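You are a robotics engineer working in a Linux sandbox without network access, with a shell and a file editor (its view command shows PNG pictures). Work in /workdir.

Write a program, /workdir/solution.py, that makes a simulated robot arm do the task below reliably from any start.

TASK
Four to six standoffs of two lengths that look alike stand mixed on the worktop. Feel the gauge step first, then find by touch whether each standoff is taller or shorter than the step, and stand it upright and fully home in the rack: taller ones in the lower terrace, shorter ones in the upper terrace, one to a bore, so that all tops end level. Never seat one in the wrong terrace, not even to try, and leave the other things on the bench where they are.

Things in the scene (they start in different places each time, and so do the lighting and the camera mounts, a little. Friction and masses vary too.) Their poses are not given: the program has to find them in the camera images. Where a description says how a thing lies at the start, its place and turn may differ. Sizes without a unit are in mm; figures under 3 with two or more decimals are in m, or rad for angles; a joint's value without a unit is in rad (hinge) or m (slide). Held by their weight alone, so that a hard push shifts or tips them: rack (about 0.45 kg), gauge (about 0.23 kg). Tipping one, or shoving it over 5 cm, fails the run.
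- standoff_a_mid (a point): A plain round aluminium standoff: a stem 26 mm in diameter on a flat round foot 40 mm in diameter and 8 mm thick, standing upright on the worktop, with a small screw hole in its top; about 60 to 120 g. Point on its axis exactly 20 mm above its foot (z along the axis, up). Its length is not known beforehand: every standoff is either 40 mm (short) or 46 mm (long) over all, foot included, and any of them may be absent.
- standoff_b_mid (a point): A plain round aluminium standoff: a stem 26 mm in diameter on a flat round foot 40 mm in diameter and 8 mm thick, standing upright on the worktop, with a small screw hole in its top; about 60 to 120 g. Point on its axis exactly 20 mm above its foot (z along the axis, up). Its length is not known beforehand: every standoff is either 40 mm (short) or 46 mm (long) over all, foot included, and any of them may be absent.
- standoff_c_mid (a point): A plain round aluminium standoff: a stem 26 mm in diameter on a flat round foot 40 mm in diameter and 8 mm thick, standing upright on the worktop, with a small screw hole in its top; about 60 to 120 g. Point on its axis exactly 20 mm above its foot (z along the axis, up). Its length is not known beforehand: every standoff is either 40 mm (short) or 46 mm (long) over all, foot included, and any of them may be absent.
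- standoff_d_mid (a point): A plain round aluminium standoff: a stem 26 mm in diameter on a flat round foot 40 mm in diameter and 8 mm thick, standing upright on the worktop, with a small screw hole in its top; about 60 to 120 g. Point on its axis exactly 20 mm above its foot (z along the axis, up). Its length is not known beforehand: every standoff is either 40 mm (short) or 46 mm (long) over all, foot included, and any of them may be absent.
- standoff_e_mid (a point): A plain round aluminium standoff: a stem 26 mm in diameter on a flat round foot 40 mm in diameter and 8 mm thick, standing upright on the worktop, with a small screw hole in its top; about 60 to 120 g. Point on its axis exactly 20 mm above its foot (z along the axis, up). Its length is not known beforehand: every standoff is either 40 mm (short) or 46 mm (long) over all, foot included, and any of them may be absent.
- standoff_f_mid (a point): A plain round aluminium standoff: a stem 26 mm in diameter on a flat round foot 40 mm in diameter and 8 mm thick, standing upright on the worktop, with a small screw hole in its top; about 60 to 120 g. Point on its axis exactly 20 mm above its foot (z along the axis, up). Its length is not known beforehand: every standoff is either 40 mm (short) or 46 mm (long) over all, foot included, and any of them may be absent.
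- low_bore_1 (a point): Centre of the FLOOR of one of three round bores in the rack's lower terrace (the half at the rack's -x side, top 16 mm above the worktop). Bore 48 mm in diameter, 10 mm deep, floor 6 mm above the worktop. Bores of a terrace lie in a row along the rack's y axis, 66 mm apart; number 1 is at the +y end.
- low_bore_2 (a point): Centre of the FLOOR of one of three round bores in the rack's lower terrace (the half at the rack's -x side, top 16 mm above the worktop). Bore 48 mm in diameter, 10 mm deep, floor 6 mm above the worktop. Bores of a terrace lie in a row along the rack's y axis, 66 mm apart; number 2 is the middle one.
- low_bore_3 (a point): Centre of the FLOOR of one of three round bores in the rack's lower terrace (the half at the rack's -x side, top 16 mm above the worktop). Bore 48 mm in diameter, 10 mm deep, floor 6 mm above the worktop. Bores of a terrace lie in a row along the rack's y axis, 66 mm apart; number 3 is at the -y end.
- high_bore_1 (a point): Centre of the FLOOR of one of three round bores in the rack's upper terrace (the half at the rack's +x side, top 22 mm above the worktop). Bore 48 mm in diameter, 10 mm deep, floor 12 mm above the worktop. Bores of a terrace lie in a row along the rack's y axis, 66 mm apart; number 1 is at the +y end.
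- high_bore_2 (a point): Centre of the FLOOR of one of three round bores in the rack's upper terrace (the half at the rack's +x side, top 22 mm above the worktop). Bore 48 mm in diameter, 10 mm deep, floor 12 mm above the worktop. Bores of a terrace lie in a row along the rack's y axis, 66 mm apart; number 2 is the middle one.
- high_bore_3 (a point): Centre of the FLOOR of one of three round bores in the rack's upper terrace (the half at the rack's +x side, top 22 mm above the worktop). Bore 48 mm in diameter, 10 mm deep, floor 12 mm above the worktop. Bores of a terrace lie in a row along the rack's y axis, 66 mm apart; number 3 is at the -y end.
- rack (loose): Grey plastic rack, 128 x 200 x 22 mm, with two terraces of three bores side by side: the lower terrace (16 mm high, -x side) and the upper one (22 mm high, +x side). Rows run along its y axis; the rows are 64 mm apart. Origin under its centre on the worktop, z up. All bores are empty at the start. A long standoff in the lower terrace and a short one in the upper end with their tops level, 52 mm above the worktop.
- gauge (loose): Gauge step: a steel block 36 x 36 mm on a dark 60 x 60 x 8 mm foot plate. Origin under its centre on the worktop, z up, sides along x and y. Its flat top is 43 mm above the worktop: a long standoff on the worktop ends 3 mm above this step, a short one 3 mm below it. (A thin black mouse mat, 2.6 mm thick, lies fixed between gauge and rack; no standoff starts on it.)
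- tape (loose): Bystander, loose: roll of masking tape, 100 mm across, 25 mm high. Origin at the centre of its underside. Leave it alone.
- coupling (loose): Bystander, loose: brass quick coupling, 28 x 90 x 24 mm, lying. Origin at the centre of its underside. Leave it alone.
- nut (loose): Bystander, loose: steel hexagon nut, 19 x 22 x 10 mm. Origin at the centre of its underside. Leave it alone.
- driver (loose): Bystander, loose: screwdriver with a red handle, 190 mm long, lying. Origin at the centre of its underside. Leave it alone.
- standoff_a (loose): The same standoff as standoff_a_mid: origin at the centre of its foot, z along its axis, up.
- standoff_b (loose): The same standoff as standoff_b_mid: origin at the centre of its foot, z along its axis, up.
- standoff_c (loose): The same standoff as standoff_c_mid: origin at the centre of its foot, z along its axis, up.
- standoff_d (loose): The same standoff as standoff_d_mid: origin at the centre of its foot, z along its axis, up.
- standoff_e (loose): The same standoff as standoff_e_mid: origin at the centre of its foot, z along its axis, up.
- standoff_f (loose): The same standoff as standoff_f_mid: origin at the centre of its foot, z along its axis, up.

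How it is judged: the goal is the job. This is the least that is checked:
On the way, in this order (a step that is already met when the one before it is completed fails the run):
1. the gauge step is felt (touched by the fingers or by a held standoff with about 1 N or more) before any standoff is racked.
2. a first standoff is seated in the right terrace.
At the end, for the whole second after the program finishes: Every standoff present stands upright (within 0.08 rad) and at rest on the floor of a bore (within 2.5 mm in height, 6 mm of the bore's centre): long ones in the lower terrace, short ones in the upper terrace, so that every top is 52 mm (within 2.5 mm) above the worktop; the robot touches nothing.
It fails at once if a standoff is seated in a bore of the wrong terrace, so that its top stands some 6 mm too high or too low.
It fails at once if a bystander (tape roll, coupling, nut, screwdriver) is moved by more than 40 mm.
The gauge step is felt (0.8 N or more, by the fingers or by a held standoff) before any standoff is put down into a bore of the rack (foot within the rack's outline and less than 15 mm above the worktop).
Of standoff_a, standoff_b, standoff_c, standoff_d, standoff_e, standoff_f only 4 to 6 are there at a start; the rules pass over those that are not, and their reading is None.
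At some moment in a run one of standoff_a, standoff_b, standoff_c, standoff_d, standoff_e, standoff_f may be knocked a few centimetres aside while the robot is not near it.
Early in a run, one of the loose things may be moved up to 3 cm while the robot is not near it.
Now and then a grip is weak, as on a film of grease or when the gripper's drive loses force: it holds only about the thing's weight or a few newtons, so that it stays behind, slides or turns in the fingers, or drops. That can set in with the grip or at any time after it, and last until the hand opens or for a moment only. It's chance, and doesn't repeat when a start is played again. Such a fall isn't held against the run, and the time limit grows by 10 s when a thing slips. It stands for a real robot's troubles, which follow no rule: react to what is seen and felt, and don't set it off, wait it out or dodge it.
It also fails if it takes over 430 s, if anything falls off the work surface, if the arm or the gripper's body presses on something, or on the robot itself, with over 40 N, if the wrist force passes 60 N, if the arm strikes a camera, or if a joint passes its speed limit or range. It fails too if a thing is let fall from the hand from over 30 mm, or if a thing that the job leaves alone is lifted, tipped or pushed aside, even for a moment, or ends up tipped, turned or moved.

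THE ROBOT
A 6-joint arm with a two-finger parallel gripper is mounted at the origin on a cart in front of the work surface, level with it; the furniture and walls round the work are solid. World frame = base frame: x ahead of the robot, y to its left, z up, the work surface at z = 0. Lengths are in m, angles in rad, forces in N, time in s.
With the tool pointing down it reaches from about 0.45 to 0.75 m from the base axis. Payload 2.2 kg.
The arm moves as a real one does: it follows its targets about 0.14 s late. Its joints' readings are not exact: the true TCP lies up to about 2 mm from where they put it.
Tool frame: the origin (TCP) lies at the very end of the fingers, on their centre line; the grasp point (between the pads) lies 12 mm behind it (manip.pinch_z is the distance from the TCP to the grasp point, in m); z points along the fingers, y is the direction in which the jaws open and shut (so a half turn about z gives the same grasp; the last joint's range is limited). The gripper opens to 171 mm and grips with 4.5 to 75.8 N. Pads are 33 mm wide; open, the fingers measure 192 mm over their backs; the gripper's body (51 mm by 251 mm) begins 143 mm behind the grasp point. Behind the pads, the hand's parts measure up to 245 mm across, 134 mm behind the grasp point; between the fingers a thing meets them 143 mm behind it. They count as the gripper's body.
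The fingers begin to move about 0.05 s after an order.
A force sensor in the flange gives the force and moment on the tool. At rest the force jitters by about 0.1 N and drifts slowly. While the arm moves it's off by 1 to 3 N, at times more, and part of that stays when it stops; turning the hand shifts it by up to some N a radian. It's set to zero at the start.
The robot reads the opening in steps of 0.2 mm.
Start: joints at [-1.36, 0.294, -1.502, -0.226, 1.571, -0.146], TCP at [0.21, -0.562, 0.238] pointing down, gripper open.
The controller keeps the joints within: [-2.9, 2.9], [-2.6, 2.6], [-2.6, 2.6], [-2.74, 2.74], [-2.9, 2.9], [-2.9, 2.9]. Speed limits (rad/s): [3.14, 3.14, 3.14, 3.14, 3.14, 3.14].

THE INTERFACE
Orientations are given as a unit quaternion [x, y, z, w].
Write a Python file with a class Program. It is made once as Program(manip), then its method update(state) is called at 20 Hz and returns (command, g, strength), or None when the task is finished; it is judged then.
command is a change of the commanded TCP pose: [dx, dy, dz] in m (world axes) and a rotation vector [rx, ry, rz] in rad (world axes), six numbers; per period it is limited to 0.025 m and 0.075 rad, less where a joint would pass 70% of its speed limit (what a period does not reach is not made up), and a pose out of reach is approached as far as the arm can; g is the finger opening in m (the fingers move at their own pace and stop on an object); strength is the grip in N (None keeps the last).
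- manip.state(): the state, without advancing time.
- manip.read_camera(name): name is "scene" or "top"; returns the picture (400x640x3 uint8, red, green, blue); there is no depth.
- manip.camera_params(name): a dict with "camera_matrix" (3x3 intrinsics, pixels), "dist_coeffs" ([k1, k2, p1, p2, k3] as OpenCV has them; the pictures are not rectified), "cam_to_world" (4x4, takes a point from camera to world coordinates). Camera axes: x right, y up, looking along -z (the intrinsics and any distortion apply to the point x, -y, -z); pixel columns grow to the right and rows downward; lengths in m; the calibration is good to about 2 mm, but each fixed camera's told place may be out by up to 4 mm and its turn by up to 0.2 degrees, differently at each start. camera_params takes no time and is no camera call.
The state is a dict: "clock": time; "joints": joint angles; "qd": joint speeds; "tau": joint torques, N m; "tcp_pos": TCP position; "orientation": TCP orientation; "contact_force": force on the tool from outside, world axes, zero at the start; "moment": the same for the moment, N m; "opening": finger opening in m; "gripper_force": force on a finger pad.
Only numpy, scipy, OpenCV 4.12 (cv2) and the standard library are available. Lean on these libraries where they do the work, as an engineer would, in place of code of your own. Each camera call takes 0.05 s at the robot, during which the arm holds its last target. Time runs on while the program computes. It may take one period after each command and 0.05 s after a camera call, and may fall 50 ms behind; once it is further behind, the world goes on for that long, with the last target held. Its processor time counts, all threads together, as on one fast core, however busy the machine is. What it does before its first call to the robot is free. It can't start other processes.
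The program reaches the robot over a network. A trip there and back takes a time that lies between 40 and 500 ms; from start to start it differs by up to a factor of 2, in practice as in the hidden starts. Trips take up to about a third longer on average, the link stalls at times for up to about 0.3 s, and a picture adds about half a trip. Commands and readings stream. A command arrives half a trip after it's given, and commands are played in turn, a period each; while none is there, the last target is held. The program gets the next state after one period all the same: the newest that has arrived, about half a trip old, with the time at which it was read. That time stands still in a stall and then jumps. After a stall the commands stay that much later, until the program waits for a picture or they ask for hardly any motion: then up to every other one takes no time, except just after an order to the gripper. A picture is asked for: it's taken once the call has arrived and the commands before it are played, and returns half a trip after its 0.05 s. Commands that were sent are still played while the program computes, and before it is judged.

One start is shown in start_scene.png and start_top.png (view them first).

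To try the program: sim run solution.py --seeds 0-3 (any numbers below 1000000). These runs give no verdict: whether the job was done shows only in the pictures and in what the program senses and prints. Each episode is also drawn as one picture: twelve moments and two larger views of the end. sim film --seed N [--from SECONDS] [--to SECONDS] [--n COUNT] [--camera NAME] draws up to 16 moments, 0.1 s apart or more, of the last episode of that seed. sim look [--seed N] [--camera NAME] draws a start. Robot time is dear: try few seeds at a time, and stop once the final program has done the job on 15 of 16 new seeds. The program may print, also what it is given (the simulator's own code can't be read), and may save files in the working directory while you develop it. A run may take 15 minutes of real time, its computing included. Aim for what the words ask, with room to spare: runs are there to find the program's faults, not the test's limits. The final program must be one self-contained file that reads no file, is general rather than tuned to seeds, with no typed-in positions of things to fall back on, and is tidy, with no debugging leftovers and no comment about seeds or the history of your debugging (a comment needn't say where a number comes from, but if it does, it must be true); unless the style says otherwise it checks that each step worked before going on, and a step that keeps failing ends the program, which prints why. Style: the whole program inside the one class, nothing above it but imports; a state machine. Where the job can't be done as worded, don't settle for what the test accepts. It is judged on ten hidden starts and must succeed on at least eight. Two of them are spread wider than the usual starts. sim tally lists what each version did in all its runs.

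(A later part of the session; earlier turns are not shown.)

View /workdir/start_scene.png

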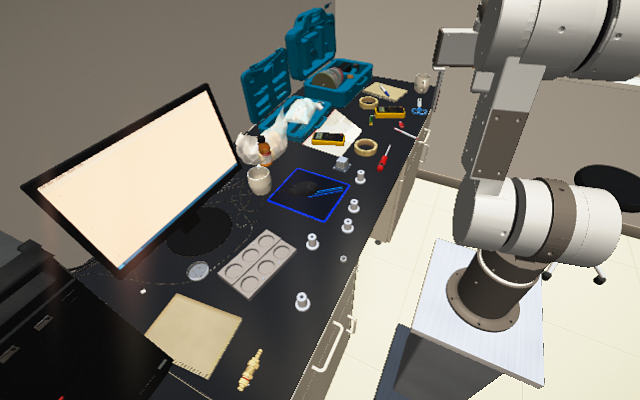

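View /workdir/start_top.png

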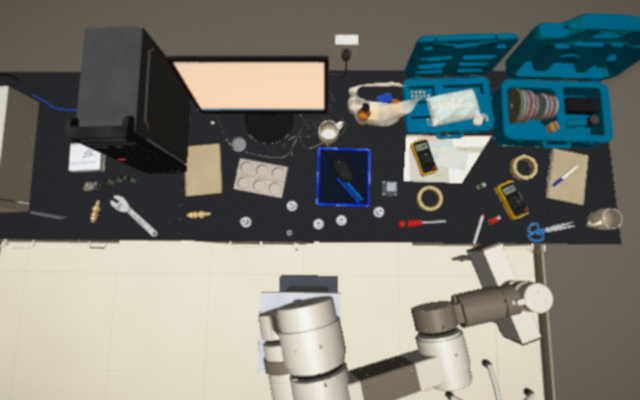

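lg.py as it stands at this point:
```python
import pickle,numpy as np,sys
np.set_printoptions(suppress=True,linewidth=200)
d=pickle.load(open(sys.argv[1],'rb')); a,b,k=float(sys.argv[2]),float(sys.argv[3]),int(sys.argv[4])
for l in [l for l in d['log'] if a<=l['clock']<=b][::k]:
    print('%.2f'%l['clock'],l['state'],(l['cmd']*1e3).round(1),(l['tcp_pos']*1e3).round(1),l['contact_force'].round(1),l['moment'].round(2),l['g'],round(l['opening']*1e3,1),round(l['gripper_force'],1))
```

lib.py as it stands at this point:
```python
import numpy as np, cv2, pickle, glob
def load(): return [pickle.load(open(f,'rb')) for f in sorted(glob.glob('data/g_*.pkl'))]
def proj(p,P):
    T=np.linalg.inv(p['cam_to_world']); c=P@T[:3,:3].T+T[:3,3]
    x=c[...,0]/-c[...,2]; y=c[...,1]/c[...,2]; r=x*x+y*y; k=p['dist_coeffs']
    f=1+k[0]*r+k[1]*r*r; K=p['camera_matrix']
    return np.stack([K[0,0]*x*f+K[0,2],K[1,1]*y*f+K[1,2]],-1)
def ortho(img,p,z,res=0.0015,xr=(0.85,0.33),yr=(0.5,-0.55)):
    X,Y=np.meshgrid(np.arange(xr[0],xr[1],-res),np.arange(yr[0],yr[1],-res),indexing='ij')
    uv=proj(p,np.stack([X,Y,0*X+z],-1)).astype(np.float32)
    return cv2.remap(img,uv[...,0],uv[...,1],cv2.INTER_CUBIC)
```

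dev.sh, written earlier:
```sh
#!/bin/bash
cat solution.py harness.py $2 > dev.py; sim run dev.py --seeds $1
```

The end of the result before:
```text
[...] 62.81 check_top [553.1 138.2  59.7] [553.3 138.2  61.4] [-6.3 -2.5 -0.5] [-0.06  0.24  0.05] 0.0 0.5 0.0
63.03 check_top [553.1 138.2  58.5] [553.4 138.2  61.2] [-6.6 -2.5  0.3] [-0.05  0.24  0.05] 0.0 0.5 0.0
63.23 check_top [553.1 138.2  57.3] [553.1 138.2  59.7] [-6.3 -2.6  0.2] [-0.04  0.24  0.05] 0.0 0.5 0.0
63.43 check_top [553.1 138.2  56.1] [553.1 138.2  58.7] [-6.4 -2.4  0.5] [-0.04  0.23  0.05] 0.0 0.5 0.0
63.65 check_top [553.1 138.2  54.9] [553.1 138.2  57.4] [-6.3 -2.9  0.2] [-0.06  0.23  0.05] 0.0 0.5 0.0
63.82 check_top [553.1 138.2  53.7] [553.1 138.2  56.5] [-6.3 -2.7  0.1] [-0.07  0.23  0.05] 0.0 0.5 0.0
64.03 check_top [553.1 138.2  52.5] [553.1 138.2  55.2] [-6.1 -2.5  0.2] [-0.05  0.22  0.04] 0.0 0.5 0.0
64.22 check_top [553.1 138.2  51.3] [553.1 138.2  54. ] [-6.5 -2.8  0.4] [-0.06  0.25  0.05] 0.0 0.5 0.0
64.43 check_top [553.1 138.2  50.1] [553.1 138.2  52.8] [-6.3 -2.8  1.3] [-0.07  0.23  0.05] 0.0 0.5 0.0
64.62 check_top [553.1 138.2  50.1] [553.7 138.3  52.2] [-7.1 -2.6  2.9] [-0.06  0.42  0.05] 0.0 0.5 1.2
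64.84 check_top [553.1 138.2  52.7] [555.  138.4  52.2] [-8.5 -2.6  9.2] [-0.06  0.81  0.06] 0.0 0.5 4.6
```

```bash
cd /workdir; time ./dev.sh 1-4
```

```text
seed 1: ran (138.77 s, 1.43 s of it while the program computed)
  peaks (forces smoothed over 0.04 s; joint_speed as a share of its limit): {'wrist_N': 13.3, 'joint_speed': 0.49}
  printed:
    data/r_1799223171939.pkl
      10.7 s  gauge step felt at 43.3 mm
      20.9 s  top +2.9 mm from the step: long
      33.9 s  cameras shifted by +1.5, -4.3 mm
      41.5 s  top +3.0 mm from the step: long
      58.5 s  insert -0.07949742295814202
      64.1 s  seated, top -0.1 mm from level
      75.8 s  top -3.1 mm from the step: short
      82.8 s  grip: the arm does not reach its target
      95.5 s  top -3.1 mm from the step: short
     102.5 s  grip: the arm does not reach its target
     114.7 s  top -3.1 mm from the step: short
     121.7 s  grip: the arm does not reach its target
     135.9 s  feel_standoff: the arm does not reach its target
     135.9 s  giving up with 1 seated: the arm does not reach its target, 4 times
seed 2: ran (177.07 s, 1.61 s of it while the program computed)
  peaks (forces smoothed over 0.04 s; joint_speed as a share of its limit): {'wrist_N': 16.33, 'joint_speed': 0.55}
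  printed:
    data/r_1799223171994.pkl
      10.8 s  gauge step felt at 43.3 mm
      20.4 s  top +2.9 mm from the step: long
      33.1 s  cameras shifted by -4.1, -0.5 mm
      40.0 s  top +2.9 mm from the step: long
      56.4 s  insert -0.18730899242740823
      61.9 s  seated, top -0.1 mm from level
      73.6 s  top -3.1 mm from the step: short
      91.9 s  insert 0.018193400094460715
      97.4 s  seated, top -0.0 mm from level
     107.9 s  top +2.9 mm from the step: long
     125.2 s  insert -0.2671722994440559
     130.8 s  seated, top -0.1 mm from level
     142.4 s  top -3.0 mm from the step: short
     161.8 s  insert -0.018674852516529367
     167.4 s  seated, top -0.0 mm from level
     171.4 s  survey: a standoff is missing
     172.4 s  survey: a standoff is missing
     173.5 s  survey: a standoff is missing
     174.5 s  survey: a standoff is missing
     174.5 s  giving up with 4 seated: a standoff is missing, 4 times
seed 3: ran (217.85 s, 1.43 s of it while the program computed)
  peaks (forces smoothed over 0.04 s; joint_speed as a share of its limit): {'wrist_N': 16.51, 'joint_speed': 0.53}
  printed:
    data/r_1799223171961.pkl
      10.7 s  gauge step felt at 43.3 mm
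      20.3 s  top +3.0 mm from the step: long
      32.5 s  cameras shifted by -0.6, +3.7 mm
      39.3 s  top +2.9 mm from the step: long
      55.4 s  insert 3.0804428625180806
      60.7 s  seated, top -0.1 mm from level
      72.2 s  top +2.9 mm from the step: long
      93.4 s  insert 0.23880211906739807
      98.8 s  seated, top -0.1 mm from level
     111.8 s  top -3.1 mm from the step: short
     137.3 s  insert None
     142.5 s  seated, top -0.0 mm from level
     153.1 s  top +2.9 mm from the step: long
     171.4 s  insert -0.054670517672376906
     176.6 s  seated, top -0.0 mm from level
     188.2 s  top -3.1 mm from the step: short
     205.8 s  insert 0.013016691992943225
     211.2 s  seated, top -0.1 mm from level
     216.3 s  done: 5 standoffs seated
seed 4: ran (249.97 s, 1.89 s of it while the program computed)
  peaks (forces smoothed over 0.04 s; joint_speed as a share of its limit): {'wrist_N': 15.39, 'joint_speed': 0.56}
  printed:
    data/r_1799223171977.pkl
      11.4 s  gauge step felt at 43.3 mm
      21.3 s  top +2.9 mm from the step: long
      34.1 s  cameras shifted by +2.0, -2.2 mm
      41.4 s  top +2.9 mm from the step: long
      57.6 s  insert -0.06094059908538785
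      63.1 s  seated, top -0.1 mm from level
      76.2 s  top -3.0 mm from the step: short
      93.9 s  insert -0.059373072354384354
      99.4 s  seated, top -0.0 mm from level
     112.4 s  top -3.1 mm from the step: short
     135.4 s  insert 0.15589947037182236
     141.0 s  seated, top -0.0 mm from level
     151.9 s  top +2.9 mm from the step: long
     168.8 s  insert -0.22859439631561784
     174.4 s  seated, top -0.1 mm from level
     184.5 s  top +2.9 mm from the step: long
     202.6 s  insert -0.2340824141778032
     208.2 s  seated, top -0.1 mm from level
     219.8 s  top -3.1 mm from the step: short
     237.9 s  insert -0.005866975529757873
     243.4 s  seated, top -0.0 mm from level
     248.3 s  done: 6 standoffs seated
seed 1 drawn, picture: /workdir/pics/film_18_1.png
seed 2 drawn, picture: /workdir/pics/film_18_2.png
seed 3 drawn, picture: /workdir/pics/film_18_3.png
seed 4 drawn, picture: /workdir/pics/film_18_4.png
4 run

real	2m44.479s
user	0m0.031s
sys	0m0.003s
```

```bash
cd /workdir; python3 lg.py data/r_1799223171939.pkl 72 83 4; python3 lg.py data/r_1799223171961.pkl 118 138 4; cat > sh.py <<'E'
import pickle,sys,cv2,numpy as np
from lib import *
rows=[]
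for f in sys.argv[1:]:
    d=pickle.load(open(f,'rb'))
    for t,p,sh,fl in (d['pics'][1],d['pics'][-1]):
        rows.append(np.hstack([ortho(p[n],d['params'][n],.01) for n in('top','scene')]))
cv2.imwrite('pics/a.png',np.vstack(rows)[...,::-1])
E
python3 sh.py data/r_1799223171994.pkl data/r_1799223171961.pkl
python3 -c "
import pickle,numpy as np
d=pickle.load(open('data/r_1799223171939.pkl','rb'))
for l in d['log']:
  if 72<l['clock']<83 and int(l['clock']*20)%10==0: print(l['clock'],l['joints'].round(3),l['tau'].round(1))"
```

View /workdir/pics/a.png

View /workdir/pics/film_18_1.png

```text
72.04 feel_standoff [386.8  -4.4  50.9] [387.7  -4.5  74.2] [0.7 0.4 1.2] [0.03 0.01 0.01] 0.0 0.5 0.0
72.22 feel_standoff [386.8  -4.4  50.8] [387.   -4.4  64.9] [-0.2  0.2  0.7] [ 0.02  0.02 -0.  ] 0.0 0.5 0.0
72.42 feel_standoff [386.8  -4.4  50.8] [386.3  -4.2  52.9] [ 0.5 -0.1 -0.2] [0.01 0.01 0.01] 0.0 0.5 0.0
72.63 feel_standoff [386.8  -4.4  50.8] [387.3  -4.5  51.1] [0.5 0.1 1.3] [ 0.02 -0.    0.01] 0.0 0.5 0.0
72.84 feel_standoff [386.8  -4.4  50.3] [387.2  -4.4  51. ] [0.5 0.4 0.9] [0.02 0.   0.01] 0.0 0.5 0.0
73.00 feel_standoff [386.8  -4.4  49.3] [387.2  -4.4  51. ] [0.3 0.1 1. ] [0.02 0.01 0.01] 0.0 0.5 0.0
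73.23 feel_standoff [386.8  -4.4  48.3] [387.4  -4.5  50.8] [0.2 0.3 0.7] [0.01 0.02 0.  ] 0.0 0.5 0.0
73.44 feel_standoff [386.8  -4.4  47.3] [387.4  -4.4  49.6] [0.2 0.4 0.5] [0.02 0.02 0.01] 0.0 0.5 0.0
73.64 feel_standoff [386.8  -4.4  46.3] [387.5  -4.4  48.5] [-0.1  0.7  0.5] [0.03 0.01 0.01] 0.0 0.5 0.0
73.83 feel_standoff [386.8  -4.4  45.3] [387.7  -4.4  47.7] [0.4 0.2 0.3] [0.03 0.01 0.01] 0.0 0.5 0.0
74.04 feel_standoff [386.8  -4.4  44.3] [387.9  -4.4  46.8] [0.3 0.4 0.8] [0.02 0.01 0.01] 0.0 0.5 0.0
74.23 feel_standoff [386.8  -4.4  43.3] [388.1  -4.4  46. ] [0.3 0.4 1. ] [0.02 0.02 0.01] 0.0 0.5 0.0
74.44 feel_standoff [386.8  -4.4  42.3] [388.2  -4.4  45. ] [0.6 0.3 0.7] [0.03 0.01 0.  ] 0.0 0.5 0.0
74.63 feel_standoff [386.8  -4.4  41.3] [388.4  -4.4  44.1] [0.2 0.4 0.5] [0.02 0.02 0.01] 0.0 0.5 0.0
74.80 feel_standoff [386.8  -4.4  40.3] [388.6  -4.4  43.3] [-0.1  0.3  0.8] [0.01 0.01 0.  ] 0.0 0.5 0.0
75.04 feel_standoff [386.8  -4.4  39.3] [388.9  -4.4  42.2] [-0.   0.3  1.1] [0.02 0.01 0.  ] 0.0 0.5 0.0
75.20 feel_standoff [386.8  -4.4  38.3] [388.9  -4.4  41.4] [0.4 0.4 0.7] [0.02 0.01 0.01] 0.0 0.5 0.0
75.43 feel_standoff [386.8  -4.4  37.8] [389.2  -4.4  40.3] [0.5 0.5 0.9] [0.02 0.01 0.01] 0.0 0.5 0.0
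75.60 feel_standoff [386.8  -4.4  40.1] [390.2  -4.6  40.2] [-1.   0.6  8.1] [0.13 0.45 0.02] 0.0 0.5 3.4
75.83 grip [386.8  -4.4  41.6] [391.4  -4.8  40.1] [-2.4  1.2 14.1] [0.24 0.84 0.  ] 0.0 0.5 6.7
76.03 grip [386.8  -4.4  45.3] [389.6  -4.4  40.2] [0.5 0.1 2.2] [ 0.01 -0.17  0.01] 0.0 0.5 1.0
76.23 grip [386.8  -4.4  45.3] [388.2  -4.1  41.2] [-0.   0.2 -0.2] [0.03 0.01 0.  ] 0.052 0.5 0.0
76.44 grip [386.8  -4.4  45.3] [389.9  -4.5  46.1] [ 0.7 -0.   0.7] [ 0.02 -0.01  0.02] 0.052 4.8 0.0
76.62 grip [386.8  -4.4  45.3] [389.3  -4.3  45.9] [0.7 0.2 0.2] [0.03 0.01 0.01] 0.052 26.7 0.0
76.82 grip [386.8  -4.4  45.3] [389.4  -4.4  45.9] [0.8 0.3 0.2] [0.03 0.   0.02] 0.052 49.4 0.0
77.03 grip [386.8  -4.4  40.3] [389.4  -4.4  45.9] [0.7 0.2 0. ] [0.03 0.01 0.02] 0.052 51.9 0.0
77.23 grip [386.8  -4.4  37.3] [389.4  -4.4  45.9] [0.6 0.3 0.3] [0.03 0.01 0.01] 0.052 51.9 0.0
77.40 grip [386.8  -4.4  37.3] [391.3  -4.8  45. ] [0.3 0.4 1.5] [ 0.01 -0.04 -0.  ] 0.052 51.9 0.0
77.63 grip [386.8  -4.4  37.3] [389.   -4.3  37.6] [ 0.2 -0.1  0.6] [ 0.02  0.01 -0.  ] 0.052 51.9 0.0
77.83 grip [386.8  -4.4  37.3] [389.7  -4.4  38.1] [ 0.   0.  -0.2] [ 0.04  0.01 -0.  ] 0.052 51.9 0.0
78.02 grip [386.8  -4.4  37.3] [389.7  -4.4  38. ] [ 0.  -0.1 -0.4] [0.03 0.01 0.  ] 0.052 51.9 0.0
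78.24 grip [386.8  -4.4  37.3] [389.6  -4.4  38. ] [ 0.1 -0.1 -0.2] [0.04 0.01 0.  ] 0.052 51.9 0.0
78.42 grip [386.8  -4.4  37.3] [389.6  -4.4  38. ] [-0.  -0.2 -0. ] [ 0.04  0.01 -0.01] 0.052 51.9 0.0
78.62 grip [386.8  -4.4  37.3] [389.6  -4.4  38. ] [ 0.   0.1 -0.3] [ 0.04  0.01 -0.  ] 0.052 51.9 0.0
78.83 grip [386.8  -4.4  37.3] [389.6  -4.4  38. ] [-0.  -0.1 -0.3] [ 0.03  0.01 -0.01] 0.052 51.9 0.0
79.03 grip [387.4  -4.4  37.4] [389.6  -4.4  38. ] [ 0.1  0.  -0.3] [0.04 0.01 0.01] 0.052 51.9 0.0
79.23 grip [386.8  -4.4  37.3] [389.6  -4.4  38. ] [ 0.2 -0.  -0.2] [0.03 0.   0.  ] 0.052 51.9 0.0
79.44 grip [386.8  -4.4  37.3] [389.7  -4.4  38.1] [0.1 0.1 0.1] [0.03 0.01 0.01] 0.052 51.9 0.0
79.61 grip [386.8  -4.4  37.3] [389.8  -4.4  38.2] [0.2 0.1 0.1] [0.03 0.01 0.  ] 0.052 51.9 0.0
79.79 grip [386.8  -4.4  37.3] [389.7  -4.4  38. ] [ 0.3  0.1 -0.1] [0.04 0.01 0.  ] 0.052 51.9 0.0
80.03 grip [386.8  -4.4  37.3] [389.6  -4.4  37.9] [0.2 0.2 0.4] [ 0.02  0.01 -0.  ] 0.052 51.9 0.0
80.24 grip [386.8  -4.4  37.3] [389.6  -4.4  37.9] [0.  0.3 0. ] [0.03 0.01 0.  ] 0.052 51.9 0.0
80.44 grip [386.8  -4.4  37.3] [389.6  -4.4  37.9] [0.  0.2 0.2] [0.03 0.01 0.01] 0.052 51.9 0.0
80.63 grip [386.8  -4.4  37.3] [389.6  -4.4  37.9] [0.2 0.1 0. ] [ 0.03  0.01 -0.  ] 0.052 51.9 0.0
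80.84 grip [389.5  -4.4  37.9] [389.6  -4.4  37.9] [0.1 0.4 0. ] [0.04 0.02 0.  ] 0.052 51.9 0.0
81.03 grip [386.9  -4.4  37.3] [389.6  -4.4  37.9] [0.2 0.2 0.3] [0.03 0.01 0.01] 0.052 51.9 0.0
81.22 grip [386.8  -4.4  37.3] [389.6  -4.4  37.9] [0.2 0.2 0.3] [0.03 0.01 0.01] 0.052 51.9 0.0
81.42 grip [386.8  -4.4  37.3] [389.6  -4.4  37.9] [0.1 0.3 0.1] [0.03 0.01 0.  ] 0.052 51.9 0.0
81.64 grip [386.8  -4.4  37.3] [389.6  -4.4  37.9] [0.2 0.3 0. ] [0.03 0.01 0.  ] 0.052 51.9 0.0
81.84 grip [386.8  -4.4  37.3] [389.6  -4.4  37.9] [0.2 0.2 0.2] [ 0.03  0.01 -0.  ] 0.052 51.9 0.0
82.02 grip [386.8  -4.4  37.3] [389.6  -4.4  37.9] [0.3 0.3 0.2] [ 0.03  0.01 -0.  ] 0.052 51.9 0.0
82.23 grip [386.8  -4.4  37.3] [389.6  -4.4  37.9] [-0.   0.3  0. ] [0.03 0.01 0.  ] 0.052 51.9 0.0
82.43 grip [386.8  -4.4  37.3] [389.6  -4.4  37.9] [0.2 0.4 0.2] [0.03 0.01 0.  ] 0.052 51.9 0.0
82.62 grip [386.8  -4.4  37.3] [389.6  -4.4  37.9] [0.1 0.1 0.3] [0.03 0.   0.  ] 0.052 51.9 0.0
82.81 recover [389.6  -4.4  39.4] [389.6  -4.4  37.9] [0.1 0.3 0.2] [0.03 0.01 0.  ] 0.052 51.9 0.0
118.12 grip [427.3 398.3  75. ] [427.3 398.3  74.9] [-1.6 -2.1 -0.6] [0.   0.04 0.02] 0.04 40.1 0.0
118.30 grip [427.3 398.3  75. ] [427.3 398.3  74.9] [-2.1 -1.7 -0.3] [0.   0.05 0.02] 0.04 40.1 0.0
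118.48 grip [427.3 398.3  75. ] [427.3 398.3  74.9] [-1.  -1.2 -0.5] [0.01 0.04 0.  ] 0.04 40.1 0.0
118.72 grip [427.3 398.3  75. ] [427.3 398.3  74.9] [-2.  -1.3 -0.2] [0.01 0.05 0.01] 0.04 40.1 0.0
118.90 grip [427.3 398.3  75. ] [427.3 398.3  74.9] [-1.3  0.  -0.7] [0.02 0.06 0.01] 0.04 40.1 0.0
119.08 grip [427.3 398.3  75. ] [427.3 398.3  74.9] [-1.2 -0.7 -1. ] [0.01 0.05 0.01] 0.04 40.1 0.0
119.26 grip [427.3 398.3  75. ] [427.3 398.3  74.9] [-1.6  0.1  0.1] [0.03 0.05 0.01] 0.04 40.1 0.0
119.36 grip [427.3 398.3  75. ] [427.3 398.3  74.9] [-2.   0.2 -0.9] [0.03 0.05 0.  ] 0.04 40.1 0.0
119.72 grip [427.3 398.3  75. ] [427.3 398.3  74.9] [-2.  -0.2 -0.9] [ 0.03  0.06 -0.  ] 0.04 40.1 0.0
119.92 grip [427.3 398.3  69.5] [427.3 398.3  74.9] [-1.6 -0.3 -0.6] [ 0.03  0.05 -0.  ] 0.04 40.1 0.0
120.11 grip [427.3 398.3  57. ] [427.4 398.3  75. ] [-1.9 -0.1 -0.6] [ 0.02  0.06 -0.  ] 0.04 40.1 0.0
120.28 grip [427.3 398.3  46.2] [428.7 399.3  74.8] [-1.8  0.   0.6] [ 0.05  0.04 -0.  ] 0.04 40.1 0.0
120.52 grip [427.3 398.3  45.3] [427.5 398.4  60.6] [-1.6 -0.4 -0. ] [ 0.03  0.04 -0.  ] 0.052 40.1 0.0
120.72 grip [427.3 398.3  45.3] [427.  398.1  48.3] [-1.3  0.5 -0.5] [0.04 0.04 0.  ] 0.052 40.1 0.0
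120.92 grip [427.3 398.3  45.2] [427.4 398.4  45.5] [-1.4 -0.1 -0.2] [ 0.03  0.03 -0.  ] 0.052 51.3 0.0
121.06 grip [427.3 398.3  38.4] [427.5 398.4  45.5] [-1.7  0.1 -0.5] [0.03 0.07 0.  ] 0.052 51.9 0.0
121.30 grip [427.3 398.3  37.3] [427.6 398.5  45.5] [-1.8  0.4 -0.7] [ 0.02  0.07 -0.  ] 0.052 51.9 0.0
121.53 grip [427.3 398.3  37.3] [427.5 398.4  40.5] [-1.2 -0.  -0.1] [ 0.03  0.04 -0.  ] 0.052 51.9 0.0
121.72 grip [427.3 398.3  37.3] [427.  398.1  36.9] [-1.6  0.8 -0.2] [0.04 0.05 0.01] 0.052 51.9 0.0
121.92 grip [427.3 398.3  30.4] [427.3 398.3  37.1] [-2.1  0.2 -0.3] [0.03 0.06 0.  ] 0.052 51.9 0.0
122.10 grip [427.3 398.3  18.6] [427.3 398.3  37.1] [-1.7  0.2 -0.1] [ 0.03  0.05 -0.  ] 0.052 51.9 0.0
122.33 grip [427.3 398.3  17.3] [428.3 399.   31.8] [-1.1 -0.4  0.2] [0.03 0.03 0.  ] 0.052 51.9 0.0
122.53 grip [427.3 398.3  17.3] [426.5 397.8  18.4] [-1.2 -0.1 -1.1] [0.02 0.05 0.01] 0.052 51.9 0.0
122.72 grip [427.3 398.3  17.3] [427.4 398.4  17.4] [-1.5 -0.1  0.5] [ 0.05  0.03 -0.  ] 0.0 51.9 0.0
122.92 grip [427.3 398.3  17.3] [427.5 398.4  17.4] [-1.6 -0.  -0.2] [0.04 0.05 0.  ] 0.0 51.9 0.0
123.12 grip [427.3 398.3  17.3] [427.4 398.4  17.3] [-1.7  0.1 -0.4] [0.03 0.05 0.  ] 0.0 39.2 0.0
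123.33 grip [427.3 398.3  17.3] [427.4 398.4  17.4] [-1.8 -0.2 -0.1] [0.05 0.03 0.  ] 0.0 25.6 16.0
123.51 carry [427.3 398.3  20.7] [427.4 398.4  17.4] [-1.7 -0.2  0.1] [0.05 0.07 0.  ] 0.0 25.6 16.0
123.72 carry [427.3 398.3  32.3] [427.4 398.4  17.4] [-1.8  0.1  0. ] [0.08 0.07 0.  ] 0.0 25.7 10.6
123.92 carry [427.3 398.3  44.6] [426.4 397.7  19.6] [-1.6 -0.2 -2.1] [ 0.03  0.06 -0.  ] 0.0 25.7 10.6
124.06 carry [427.3 398.3  56.9] [426.6 397.9  27.7] [-1.   0.  -1.2] [ 0.02  0.06 -0.  ] 0.0 25.7 10.6
124.33 carry [427.3 398.3  69.1] [427.4 398.4  44.7] [-1.3 -1.  -1.5] [ 0.01  0.06 -0.  ] 0.0 25.7 10.6
124.51 carry [427.3 398.3  75. ] [426.9 398.1  53.9] [-1.6 -0.1 -1.7] [0.03 0.07 0.  ] 0.0 25.7 10.6
124.68 carry [427.3 398.3  75. ] [427.4 398.4  65.1] [-1.7 -0.6 -1.6] [ 0.03  0.05 -0.  ] 0.0 25.7 10.6
124.90 carry [427.3 398.3  75. ] [427.8 398.7  74.6] [-1.5  0.6 -0.4] [0.04 0.04 0.01] 0.0 25.7 10.6
125.12 carry [427.9 395.7  75. ] [427.  398.1  74.4] [-1.4  0.1 -0.9] [0.04 0.05 0.01] 0.0 25.7 10.6
125.32 carry [430.1 379.7  75. ] [427.2 398.2  74.6] [-1.6  0.1 -1.4] [0.04 0.05 0.  ] 0.0 25.7 10.6
125.52 carry [439.1 351.9  75. ] [427.9 397.1  75.4] [-1.2  1.3 -1.3] [0.1  0.05 0.01] 0.0 25.7 10.6
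125.70 carry [450.5 322.   75. ] [429.  386.8  75. ] [-1.6  1.5 -1.3] [0.14 0.07 0.01] 0.0 25.7 10.6
125.92 carry [458.3 290.9  75. ] [435.8 360.2  75.3] [-2.3  1.  -0.6] [0.04 0.1  0.  ] 0.0 25.7 10.6
126.11 carry [460.  258.8  75. ] [447.9 332.1  75.3] [-1.6  0.5 -0.9] [0.04 0.01 0.01] 0.0 25.7 10.6
126.32 carry [460.  226.7  75. ] [456.4 300.   75.2] [-1.  -0.2 -0.7] [0.05 0.01 0.  ] 0.0 25.7 10.6
126.49 carry [461.  194.6  75. ] [459.8 272.2  75.2] [-1.9  1.  -1.4] [0.03 0.03 0.01] 0.0 25.7 10.6
126.70 carry [467.8 163.2  75. ] [460.2 238.9  75.3] [-1.3  0.9 -1.3] [0.03 0.04 0.01] 0.0 25.7 10.6
126.91 carry [470.  131.2  75. ] [460.7 205.5  75.5] [-1.6  1.5 -1.8] [0.05 0.07 0.  ] 0.0 25.7 10.6
127.12 carry [472.4  99.3  75. ] [466.3 171.3  75.7] [-1.5  1.  -1.5] [0.04 0.03 0.  ] 0.0 25.7 10.6
127.32 carry [488.8  72.   75. ] [470.  140.8  75.6] [-1.4  0.6 -0.9] [0.04 0.04 0.  ] 0.0 25.7 10.6
127.49 carry [511.5  49.3  75. ] [471.2 112.8  75.7] [-2.   0.9 -1.5] [0.03 0.08 0.01] 0.0 25.7 10.6
127.72 carry [538.6  32.6  75. ] [484.5  78.8  76.3] [-1.2  0.4 -0.2] [0.02 0.09 0.  ] 0.0 25.7 10.6
127.92 carry [570.5  30.   75. ] [505.7  55.1  75.2] [-2.1  0.5 -1.1] [0.03 0.06 0.01] 0.0 25.7 10.6
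128.11 carry [602.6  30.   75. ] [528.7  37.4  74.9] [-2.1 -0.2 -1.1] [-0.04  0.08 -0.  ] 0.0 25.7 10.6
128.32 carry [634.8  30.   75. ] [561.8  30.   74.3] [-1.7  0.7 -1.5] [0.06 0.04 0.  ] 0.0 25.7 10.6
128.49 carry [666.9  30.1  75. ] [588.2  29.1  73.8] [-2.6  0.5 -0.8] [0.04 0.03 0.  ] 0.0 25.7 10.6
128.72 carry [698.3  35.2  75. ] [624.  29.  73.] [-1.7  0.3 -1.9] [ 0.04  0.03 -0.  ] 0.0 25.7 10.6
128.93 carry [722.6  55.7  75. ] [657.2  29.   72.3] [-1.9  0.3 -1.4] [ 0.03  0.04 -0.01] 0.0 25.7 10.6
129.10 carry [739.9  82.7  75. ] [684.9  30.7  71.6] [-0.9  0.2 -2. ] [-0.04  0.01  0.  ] 0.0 25.7 10.6
129.30 carry [736.1 112.8  75. ] [712.1  45.3  70.6] [-0.4 -0.7 -0.9] [-0.02 -0.01 -0.01] 0.0 25.7 10.6
129.53 carry [721.2 141.2  75. ] [733.8  73.7  70. ] [-0.7 -0.4 -0.9] [ 0.   -0.02 -0.  ] 0.0 25.7 10.6
129.71 carry [706.4 169.1  75. ] [737.2 101.   68.7] [-0.7  0.7 -1.6] [ 0.06 -0.04  0.  ] 0.0 25.7 10.6
129.90 carry [676.8 179.6  75. ] [724.1 128.4  68.9] [-1.1 -0.  -0.3] [ 0.01  0.05 -0.01] 0.0 25.7 10.6
130.11 carry [649.8 179.9  75. ] [710.8 158.7  69.5] [-0.4  0.1 -0.8] [ 0.09 -0.06 -0.  ] 0.0 25.7 10.6
130.29 carry [637.8 179.8  75. ] [688.1 175.7  69.4] [-0.5  0.4 -1.8] [ 0.13 -0.   -0.  ] 0.0 25.7 10.6
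130.52 carry [636.6 179.8  75. ] [656.2 178.8  71. ] [-1.2  0.7 -1. ] [0.04 0.08 0.  ] 0.0 25.7 10.6
130.70 carry [636.6 179.8  75. ] [640.4 178.8  71.6] [-1.2  0.2 -1.3] [0.05 0.09 0.  ] 0.0 25.7 10.6
130.93 carry [636.6 179.8  75. ] [636.9 179.3  73.8] [-0.8  0.4 -1. ] [0.05 0.03 0.  ] 0.0 25.7 10.6
131.12 carry [636.6 179.8  75. ] [636.6 179.6  74.3] [-0.5  0.2 -1.1] [ 0.04  0.04 -0.  ] 0.0 25.7 10.6
131.32 insert [636.6 179.8  74.7] [636.6 179.7  74.8] [-0.5  0.1 -1.5] [0.04 0.03 0.  ] 0.0 25.7 10.6
131.53 insert [636.6 179.8  57.7] [636.6 179.8  74.9] [-0.4  0.1 -1.2] [0.04 0.03 0.  ] 0.0 25.7 10.6
131.71 insert [636.6 179.8  55.3] [636.8 179.8  75. ] [-0.7  0.3 -1.2] [0.04 0.05 0.  ] 0.0 25.7 10.6
131.88 insert [636.6 179.8  55.3] [638.6 180.2  68.3] [-0.7  0.7  0.2] [ 0.05 -0.03 -0.  ] 0.0 25.7 10.6
132.12 insert [636.6 179.8  55.3] [636.  179.7  54.6] [-0.8  0.3 -0.5] [0.03 0.   0.  ] 0.0 25.7 10.6
132.17 insert [636.6 179.8  54.5] [636.6 179.9  55.1] [-0.9  0.6 -0.2] [ 0.06 -0.03 -0.  ] 0.0 25.7 10.6
132.53 insert [636.6 179.8  52.9] [636.4 179.8  55.1] [-1.   0.  -1.1] [0.03 0.04 0.  ] 0.0 25.7 10.6
132.72 insert [636.6 179.8  51.3] [636.6 179.8  55.2] [-0.8  0.  -1.1] [ 0.04  0.03 -0.01] 0.0 25.7 10.6
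132.93 insert [636.6 179.8  49.7] [637.3 180.   55. ] [-1.   0.4 -1.1] [0.04 0.04 0.  ] 0.0 25.7 10.6
133.12 insert [636.6 179.8  48.1] [637.1 179.9  52.7] [-1.5  0.7 -0.8] [0.04 0.03 0.  ] 0.0 25.7 10.6
133.28 insert [636.6 179.8  46.5] [636.7 179.9  51. ] [-0.7  0.4 -1. ] [0.04 0.04 0.  ] 0.0 25.7 10.6
133.50 insert [636.6 179.8  44.9] [636.6 179.9  49.2] [-0.9  0.8 -1.1] [0.05 0.03 0.  ] 0.0 25.7 10.6
133.72 insert [636.6 179.8  43.3] [636.6 179.9  47.4] [-1.4  1.  -1.2] [0.05 0.04 0.  ] 0.0 25.7 10.6
133.88 insert [636.6 179.8  41.7] [636.6 179.9  46. ] [-1.   0.5 -1.1] [0.04 0.04 0.  ] 0.0 25.7 10.6
134.06 insert [636.6 179.8  40.1] [636.6 179.9  44.6] [-0.8  0.3 -0.6] [0.03 0.03 0.  ] 0.0 25.7 10.6
134.32 insert [636.6 179.8  38.5] [636.6 179.9  42.6] [-0.8  0.2 -0.5] [ 0.04  0.03 -0.  ] 0.0 25.7 10.6
134.53 insert [636.6 179.8  36.9] [636.6 179.9  40.9] [-1.1  0.  -0.4] [ 0.04  0.03 -0.  ] 0.0 25.7 10.6
134.72 insert [636.6 179.8  35.3] [636.6 179.9  39.4] [-1.   0.6 -0.5] [0.04 0.04 0.  ] 0.0 25.7 10.6
134.88 insert [636.6 179.8  33.7] [636.6 179.9  38.1] [-0.6  0.3 -0.5] [ 0.04  0.03 -0.01] 0.0 25.7 10.6
135.07 insert [636.6 179.8  32.1] [636.6 179.9  36.6] [-0.6  0.8 -0.9] [0.04 0.03 0.01] 0.0 25.7 10.6
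135.32 insert [636.6 179.8  30.5] [636.6 179.9  34.5] [-1.3  0.3 -0.9] [ 0.04  0.03 -0.  ] 0.0 25.7 10.6
135.47 insert [636.6 179.8  28.9] [636.6 179.9  33.3] [-1.1  0.5 -0.9] [0.04 0.04 0.  ] 0.0 25.7 10.6
135.68 insert [636.6 179.8  27.3] [636.6 179.9  31.6] [-1.4  0.3 -0.8] [ 0.04  0.04 -0.01] 0.0 25.7 10.6
135.93 insert [636.6 179.8  27.3] [636.6 179.9  29.7] [-0.9 -0.1 -0.8] [ 0.03  0.04 -0.01] 0.0 25.7 10.6
136.12 insert [636.6 179.8  27.3] [637.1 179.9  28.7] [-0.9 -0.1  1.3] [0.01 0.02 0.  ] 0.0 25.7 10.6
136.32 insert [636.6 179.8  27.3] [636.7 179.9  27.4] [-0.8  1.   1. ] [0.09 0.01 0.01] 0.0 25.7 10.6
136.46 insert [636.6 179.8  27.3] [636.7 179.9  27.4] [-0.6  0.7  0.8] [0.09 0.01 0.01] 0.0 25.7 10.6
136.72 insert [636.6 179.8  27.3] [636.7 179.9  27.4] [-0.6  0.7  1. ] [ 0.09 -0.02  0.  ] 0.0 25.7 10.6
136.92 insert [636.6 179.8  27.3] [636.7 179.9  27.4] [-0.5  0.6  1. ] [ 0.09 -0.04  0.  ] 0.0 25.7 10.6
137.11 insert [636.6 179.8  27.3] [636.7 179.9  27.4] [-0.7  0.8  1.1] [ 0.13 -0.04  0.  ] 0.0 25.7 10.6
137.32 insert [636.6 179.8  27.3] [636.7 179.9  27.4] [-0.5  0.7  0.8] [ 0.13 -0.04  0.  ] 0.04 25.7 10.6
137.53 insert [636.6 179.8  27.3] [636.7 179.9  27.4] [-0.4  0.8  0.7] [ 0.14 -0.05 -0.  ] 0.04 25.7 10.6
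137.72 insert [636.6 179.8  27.3] [636.2 179.6  26.8] [-1.   0.6 -0.7] [ 0.04  0.04 -0.  ] 0.04 36.1 0.0
137.93 check_top [636.6 179.8  35.7] [636.2 179.6  26.9] [-1.   0.6 -0.1] [ 0.04  0.03 -0.  ] 0.04 39.9 0.0
72.0417 [-0.239  0.003 -2.575 -1.01   1.571  0.939] [ 1.3  0.1 14.5 -8.5 -0.1  0.1]
72.5333 [-0.239  0.124 -2.602 -1.152  1.571  0.939] [  1.9 -26.6  14.4  -7.4  -0.2   0.1]
73.0 [-0.239  0.125 -2.603 -1.157  1.571  0.939] [  1.6 -20.4  13.6  -7.6  -0.2   0.2]
73.5333 [-0.239  0.136 -2.603 -1.167  1.571  0.939] [  1.6 -18.3  13.   -7.5  -0.2   0.1]
74.0417 [-0.238  0.15  -2.603 -1.181  1.571  0.94 ] [  1.6 -18.3  13.   -7.6  -0.2   0.2]
74.5333 [-0.238  0.164 -2.603 -1.194  1.571  0.94 ] [  1.6 -19.1  12.8  -7.5  -0.2   0.2]
75.0417 [-0.238  0.178 -2.603 -1.208  1.57   0.94 ] [  1.6 -19.5  12.2  -7.6  -0.2   0.2]
75.525 [-0.237  0.192 -2.603 -1.223  1.57   0.941] [  1.6 -18.8  12.1  -7.   -0.2   0.2]
76.0333 [-0.237  0.191 -2.602 -1.22   1.57   0.941] [  1.5 -24.6  15.1  -5.4  -0.2   0.2]
76.525 [-0.237  0.158 -2.597 -1.181  1.57   0.941] [  1.3 -25.   17.   -5.9  -0.2   0.1]
77.0333 [-0.237  0.158 -2.596 -1.18   1.57   0.941] [  1.1 -25.3  17.1  -5.9  -0.2   0.2]
77.5333 [-0.237  0.196 -2.601 -1.222  1.57   0.941] [  1.2 -31.9  13.3  -7.2  -0.2   0. ]
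78.0167 [-0.237  0.204 -2.602 -1.232  1.57   0.941] [  1.8 -24.2  11.9  -7.6  -0.2   0.1]
78.5333 [-0.237  0.204 -2.602 -1.232  1.57   0.941] [  1.7 -24.6  11.9  -7.5  -0.2   0.2]
79.025 [-0.237  0.204 -2.602 -1.232  1.57   0.941] [  1.7 -24.9  11.9  -7.6  -0.2   0.2]
79.5083 [-0.237  0.204 -2.603 -1.233  1.57   0.941] [  1.3 -20.9  11.9  -7.6  -0.2   0.1]
80.025 [-0.237  0.204 -2.603 -1.234  1.57   0.941] [  0.8 -20.2  11.9  -7.6  -0.2   0.1]
80.5333 [-0.237  0.204 -2.603 -1.234  1.57   0.941] [  0.5 -20.2  11.9  -7.6  -0.1   0.1]
81.025 [-0.237  0.204 -2.603 -1.234  1.57   0.941] [  0.1 -20.1  11.9  -7.6  -0.1   0.1]
81.5333 [-0.237  0.204 -2.603 -1.234  1.57   0.941] [ -0.  -20.   11.9  -7.6  -0.1   0.1]
82.0167 [-0.237  0.204 -2.603 -1.234  1.57   0.941] [  0.1 -20.   11.9  -7.6  -0.1   0.1]
82.525 [-0.237  0.204 -2.603 -1.234  1.57   0.941] [  0.1 -20.   11.9  -7.5  -0.    0.1]
```

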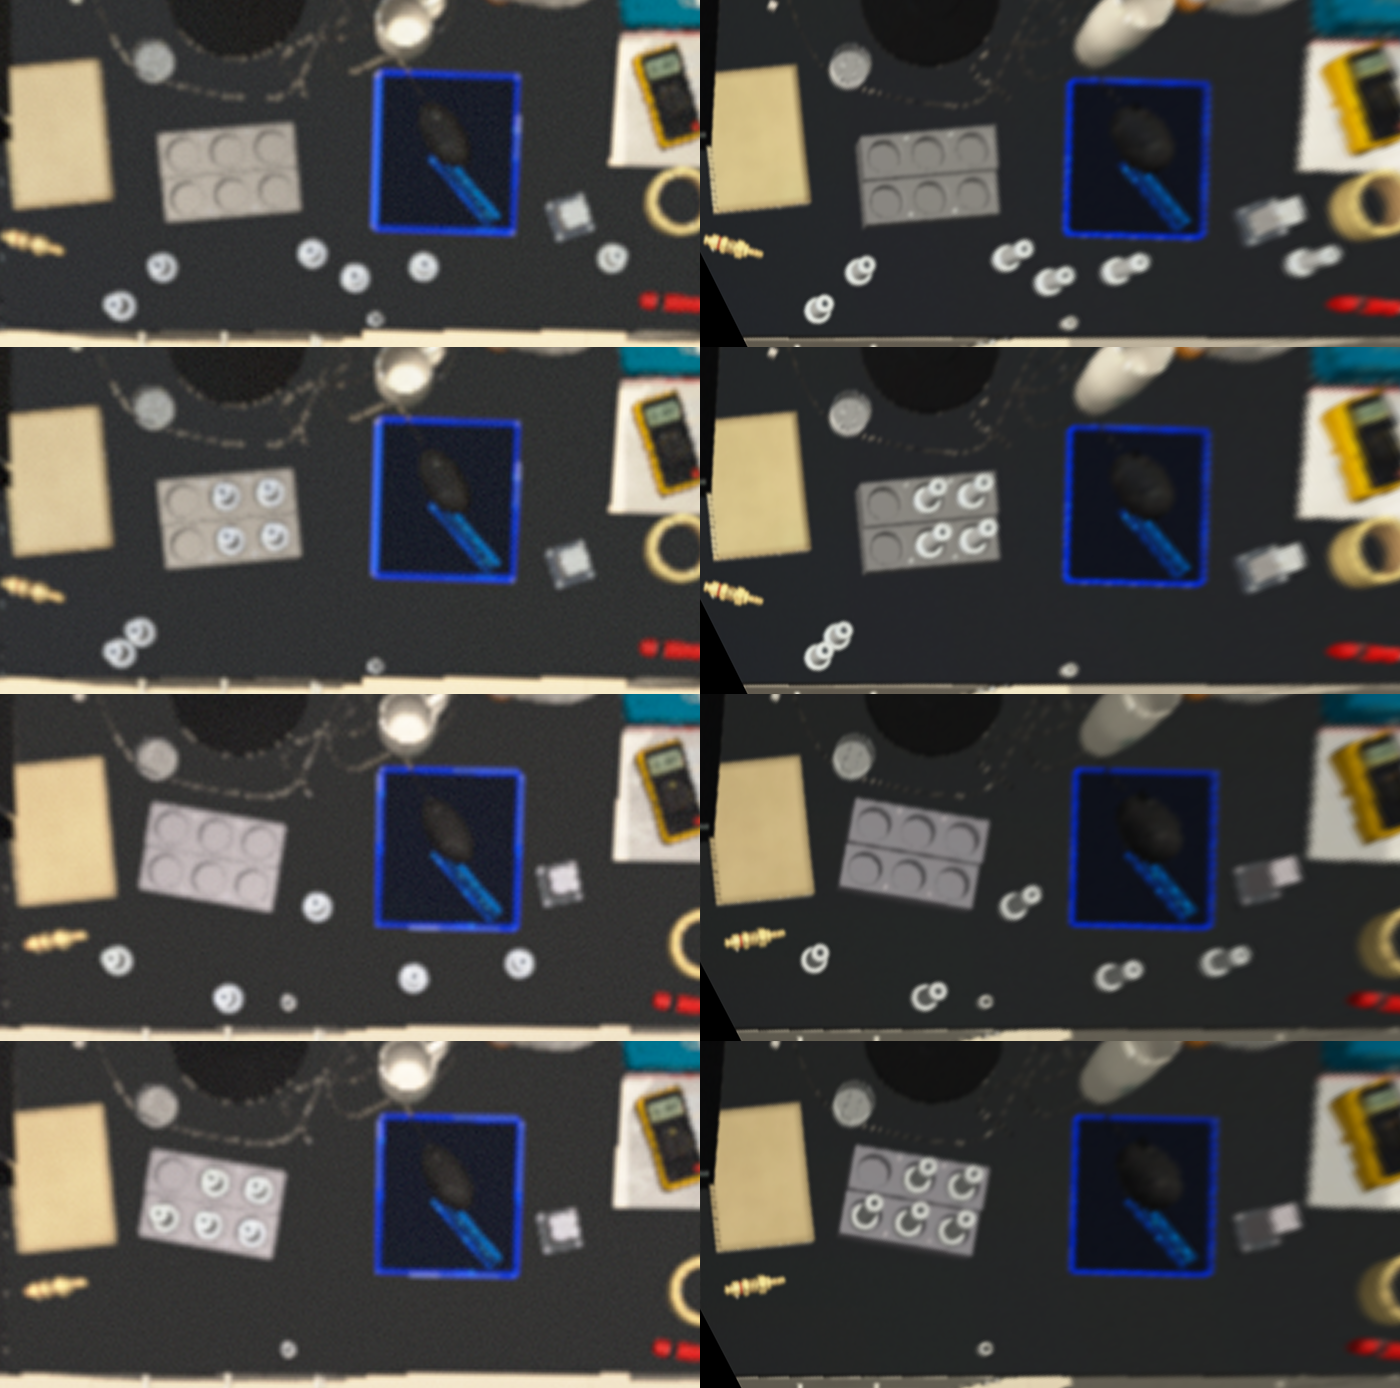

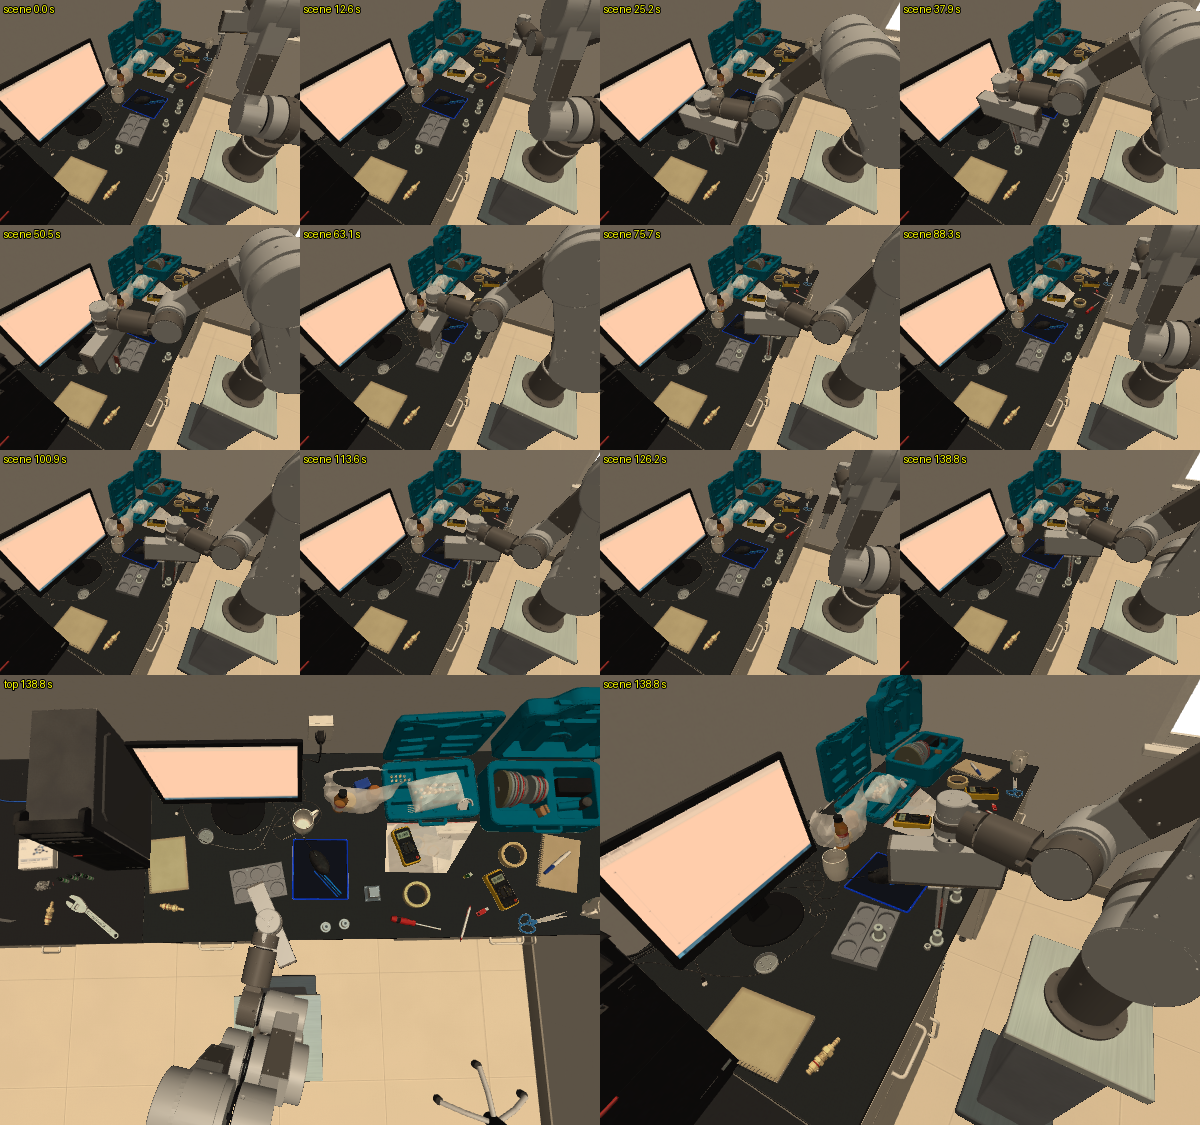

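```bash
cd /workdir; cat > weak.py <<'E'
import pickle,glob,numpy as np,sys
for f in sys.argv[1:] or sorted(glob.glob('data/r_*.pkl')):
    d=pickle.load(open(f,'rb')); t0=None; ev=[]; prev=None
    for l in d['log']:
        if l['state']=='carry' and prev!='carry': t0=l['clock']
        prev=l['state']
        if l['state'] in('carry','insert') and l['g']==0 and l['gripper_force']<14: ev.append((t0,l['clock']-t0,l['gripper_force']))
    out={}
    for t,dt,g in ev: out.setdefault(t,[]).append((dt,g))
    print(f,[(round(t),round(v[0][0],1),round(v[-1][0],1),round(float(np.median([g for _,g in v])),1)) for t,v in out.items()])
    print('  exposure',[ (round(p['top'][150:240,180:420].mean(),1), round(p['scene'][20:100,20:150].mean(),1)) for _,p,_,_ in d['pics']])
E
python3 weak.py
```

```text
data/r_1799222993569.pkl [(49, 0.2, 0.5, 5.0), (152, 1.1, 1.1, 12.3)]
  exposure [(np.float64(82.6), np.float64(97.8)), (np.float64(82.6), np.float64(97.8)), (np.float64(82.7), np.float64(97.8)), (np.float64(82.3), np.float64(97.8)), (np.float64(81.8), np.float64(97.8)), (np.float64(81.4), np.float64(97.8)), (np.float64(80.9), np.float64(97.8)), (np.float64(80.4), np.float64(97.8)), (np.float64(80.0), np.float64(97.8))]
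data/r_1799223171939.pkl []
  exposure [(np.float64(73.2), np.float64(104.3)), (np.float64(73.2), np.float64(104.3)), (np.float64(73.2), np.float64(104.3)), (np.float64(72.8), np.float64(104.2)), (np.float64(72.8), np.float64(104.3)), (np.float64(72.8), np.float64(104.2)), (np.float64(72.8), np.float64(104.2))]
data/r_1799223171961.pkl [(46, 0.0, 0.5, 5.7), (84, 0.0, 0.0, 0.0), (123, 0.2, 13.9, 10.6)]
  exposure [(np.float64(80.7), np.float64(91.7)), (np.float64(80.7), np.float64(91.7)), (np.float64(80.7), np.float64(91.7)), (np.float64(80.2), np.float64(91.7)), (np.float64(79.6), np.float64(91.7)), (np.float64(79.1), np.float64(91.7)), (np.float64(78.6), np.float64(91.7)), (np.float64(78.0), np.float64(91.7))]
data/r_1799223171977.pkl []
  exposure [(np.float64(78.1), np.float64(105.5)), (np.float64(78.1), np.float64(105.5)), (np.float64(78.1), np.float64(105.5)), (np.float64(77.6), np.float64(105.5)), (np.float64(77.1), np.float64(105.5)), (np.float64(77.2), np.float64(105.5)), (np.float64(76.7), np.float64(105.5)), (np.float64(76.1), np.float64(105.5)), (np.float64(75.6), np.float64(105.5))]
data/r_1799223171994.pkl []
  exposure [(np.float64(78.3), np.float64(92.9)), (np.float64(78.3), np.float64(92.9)), (np.float64(78.3), np.float64(92.9)), (np.float64(77.8), np.float64(92.9)), (np.float64(77.3), np.float64(92.9)), (np.float64(76.7), np.float64(92.9)), (np.float64(76.2), np.float64(92.9)), (np.float64(76.2), np.float64(92.9)), (np.float64(76.2), np.float64(92.9)), (np.float64(76.2), np.float64(92.9))]
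```

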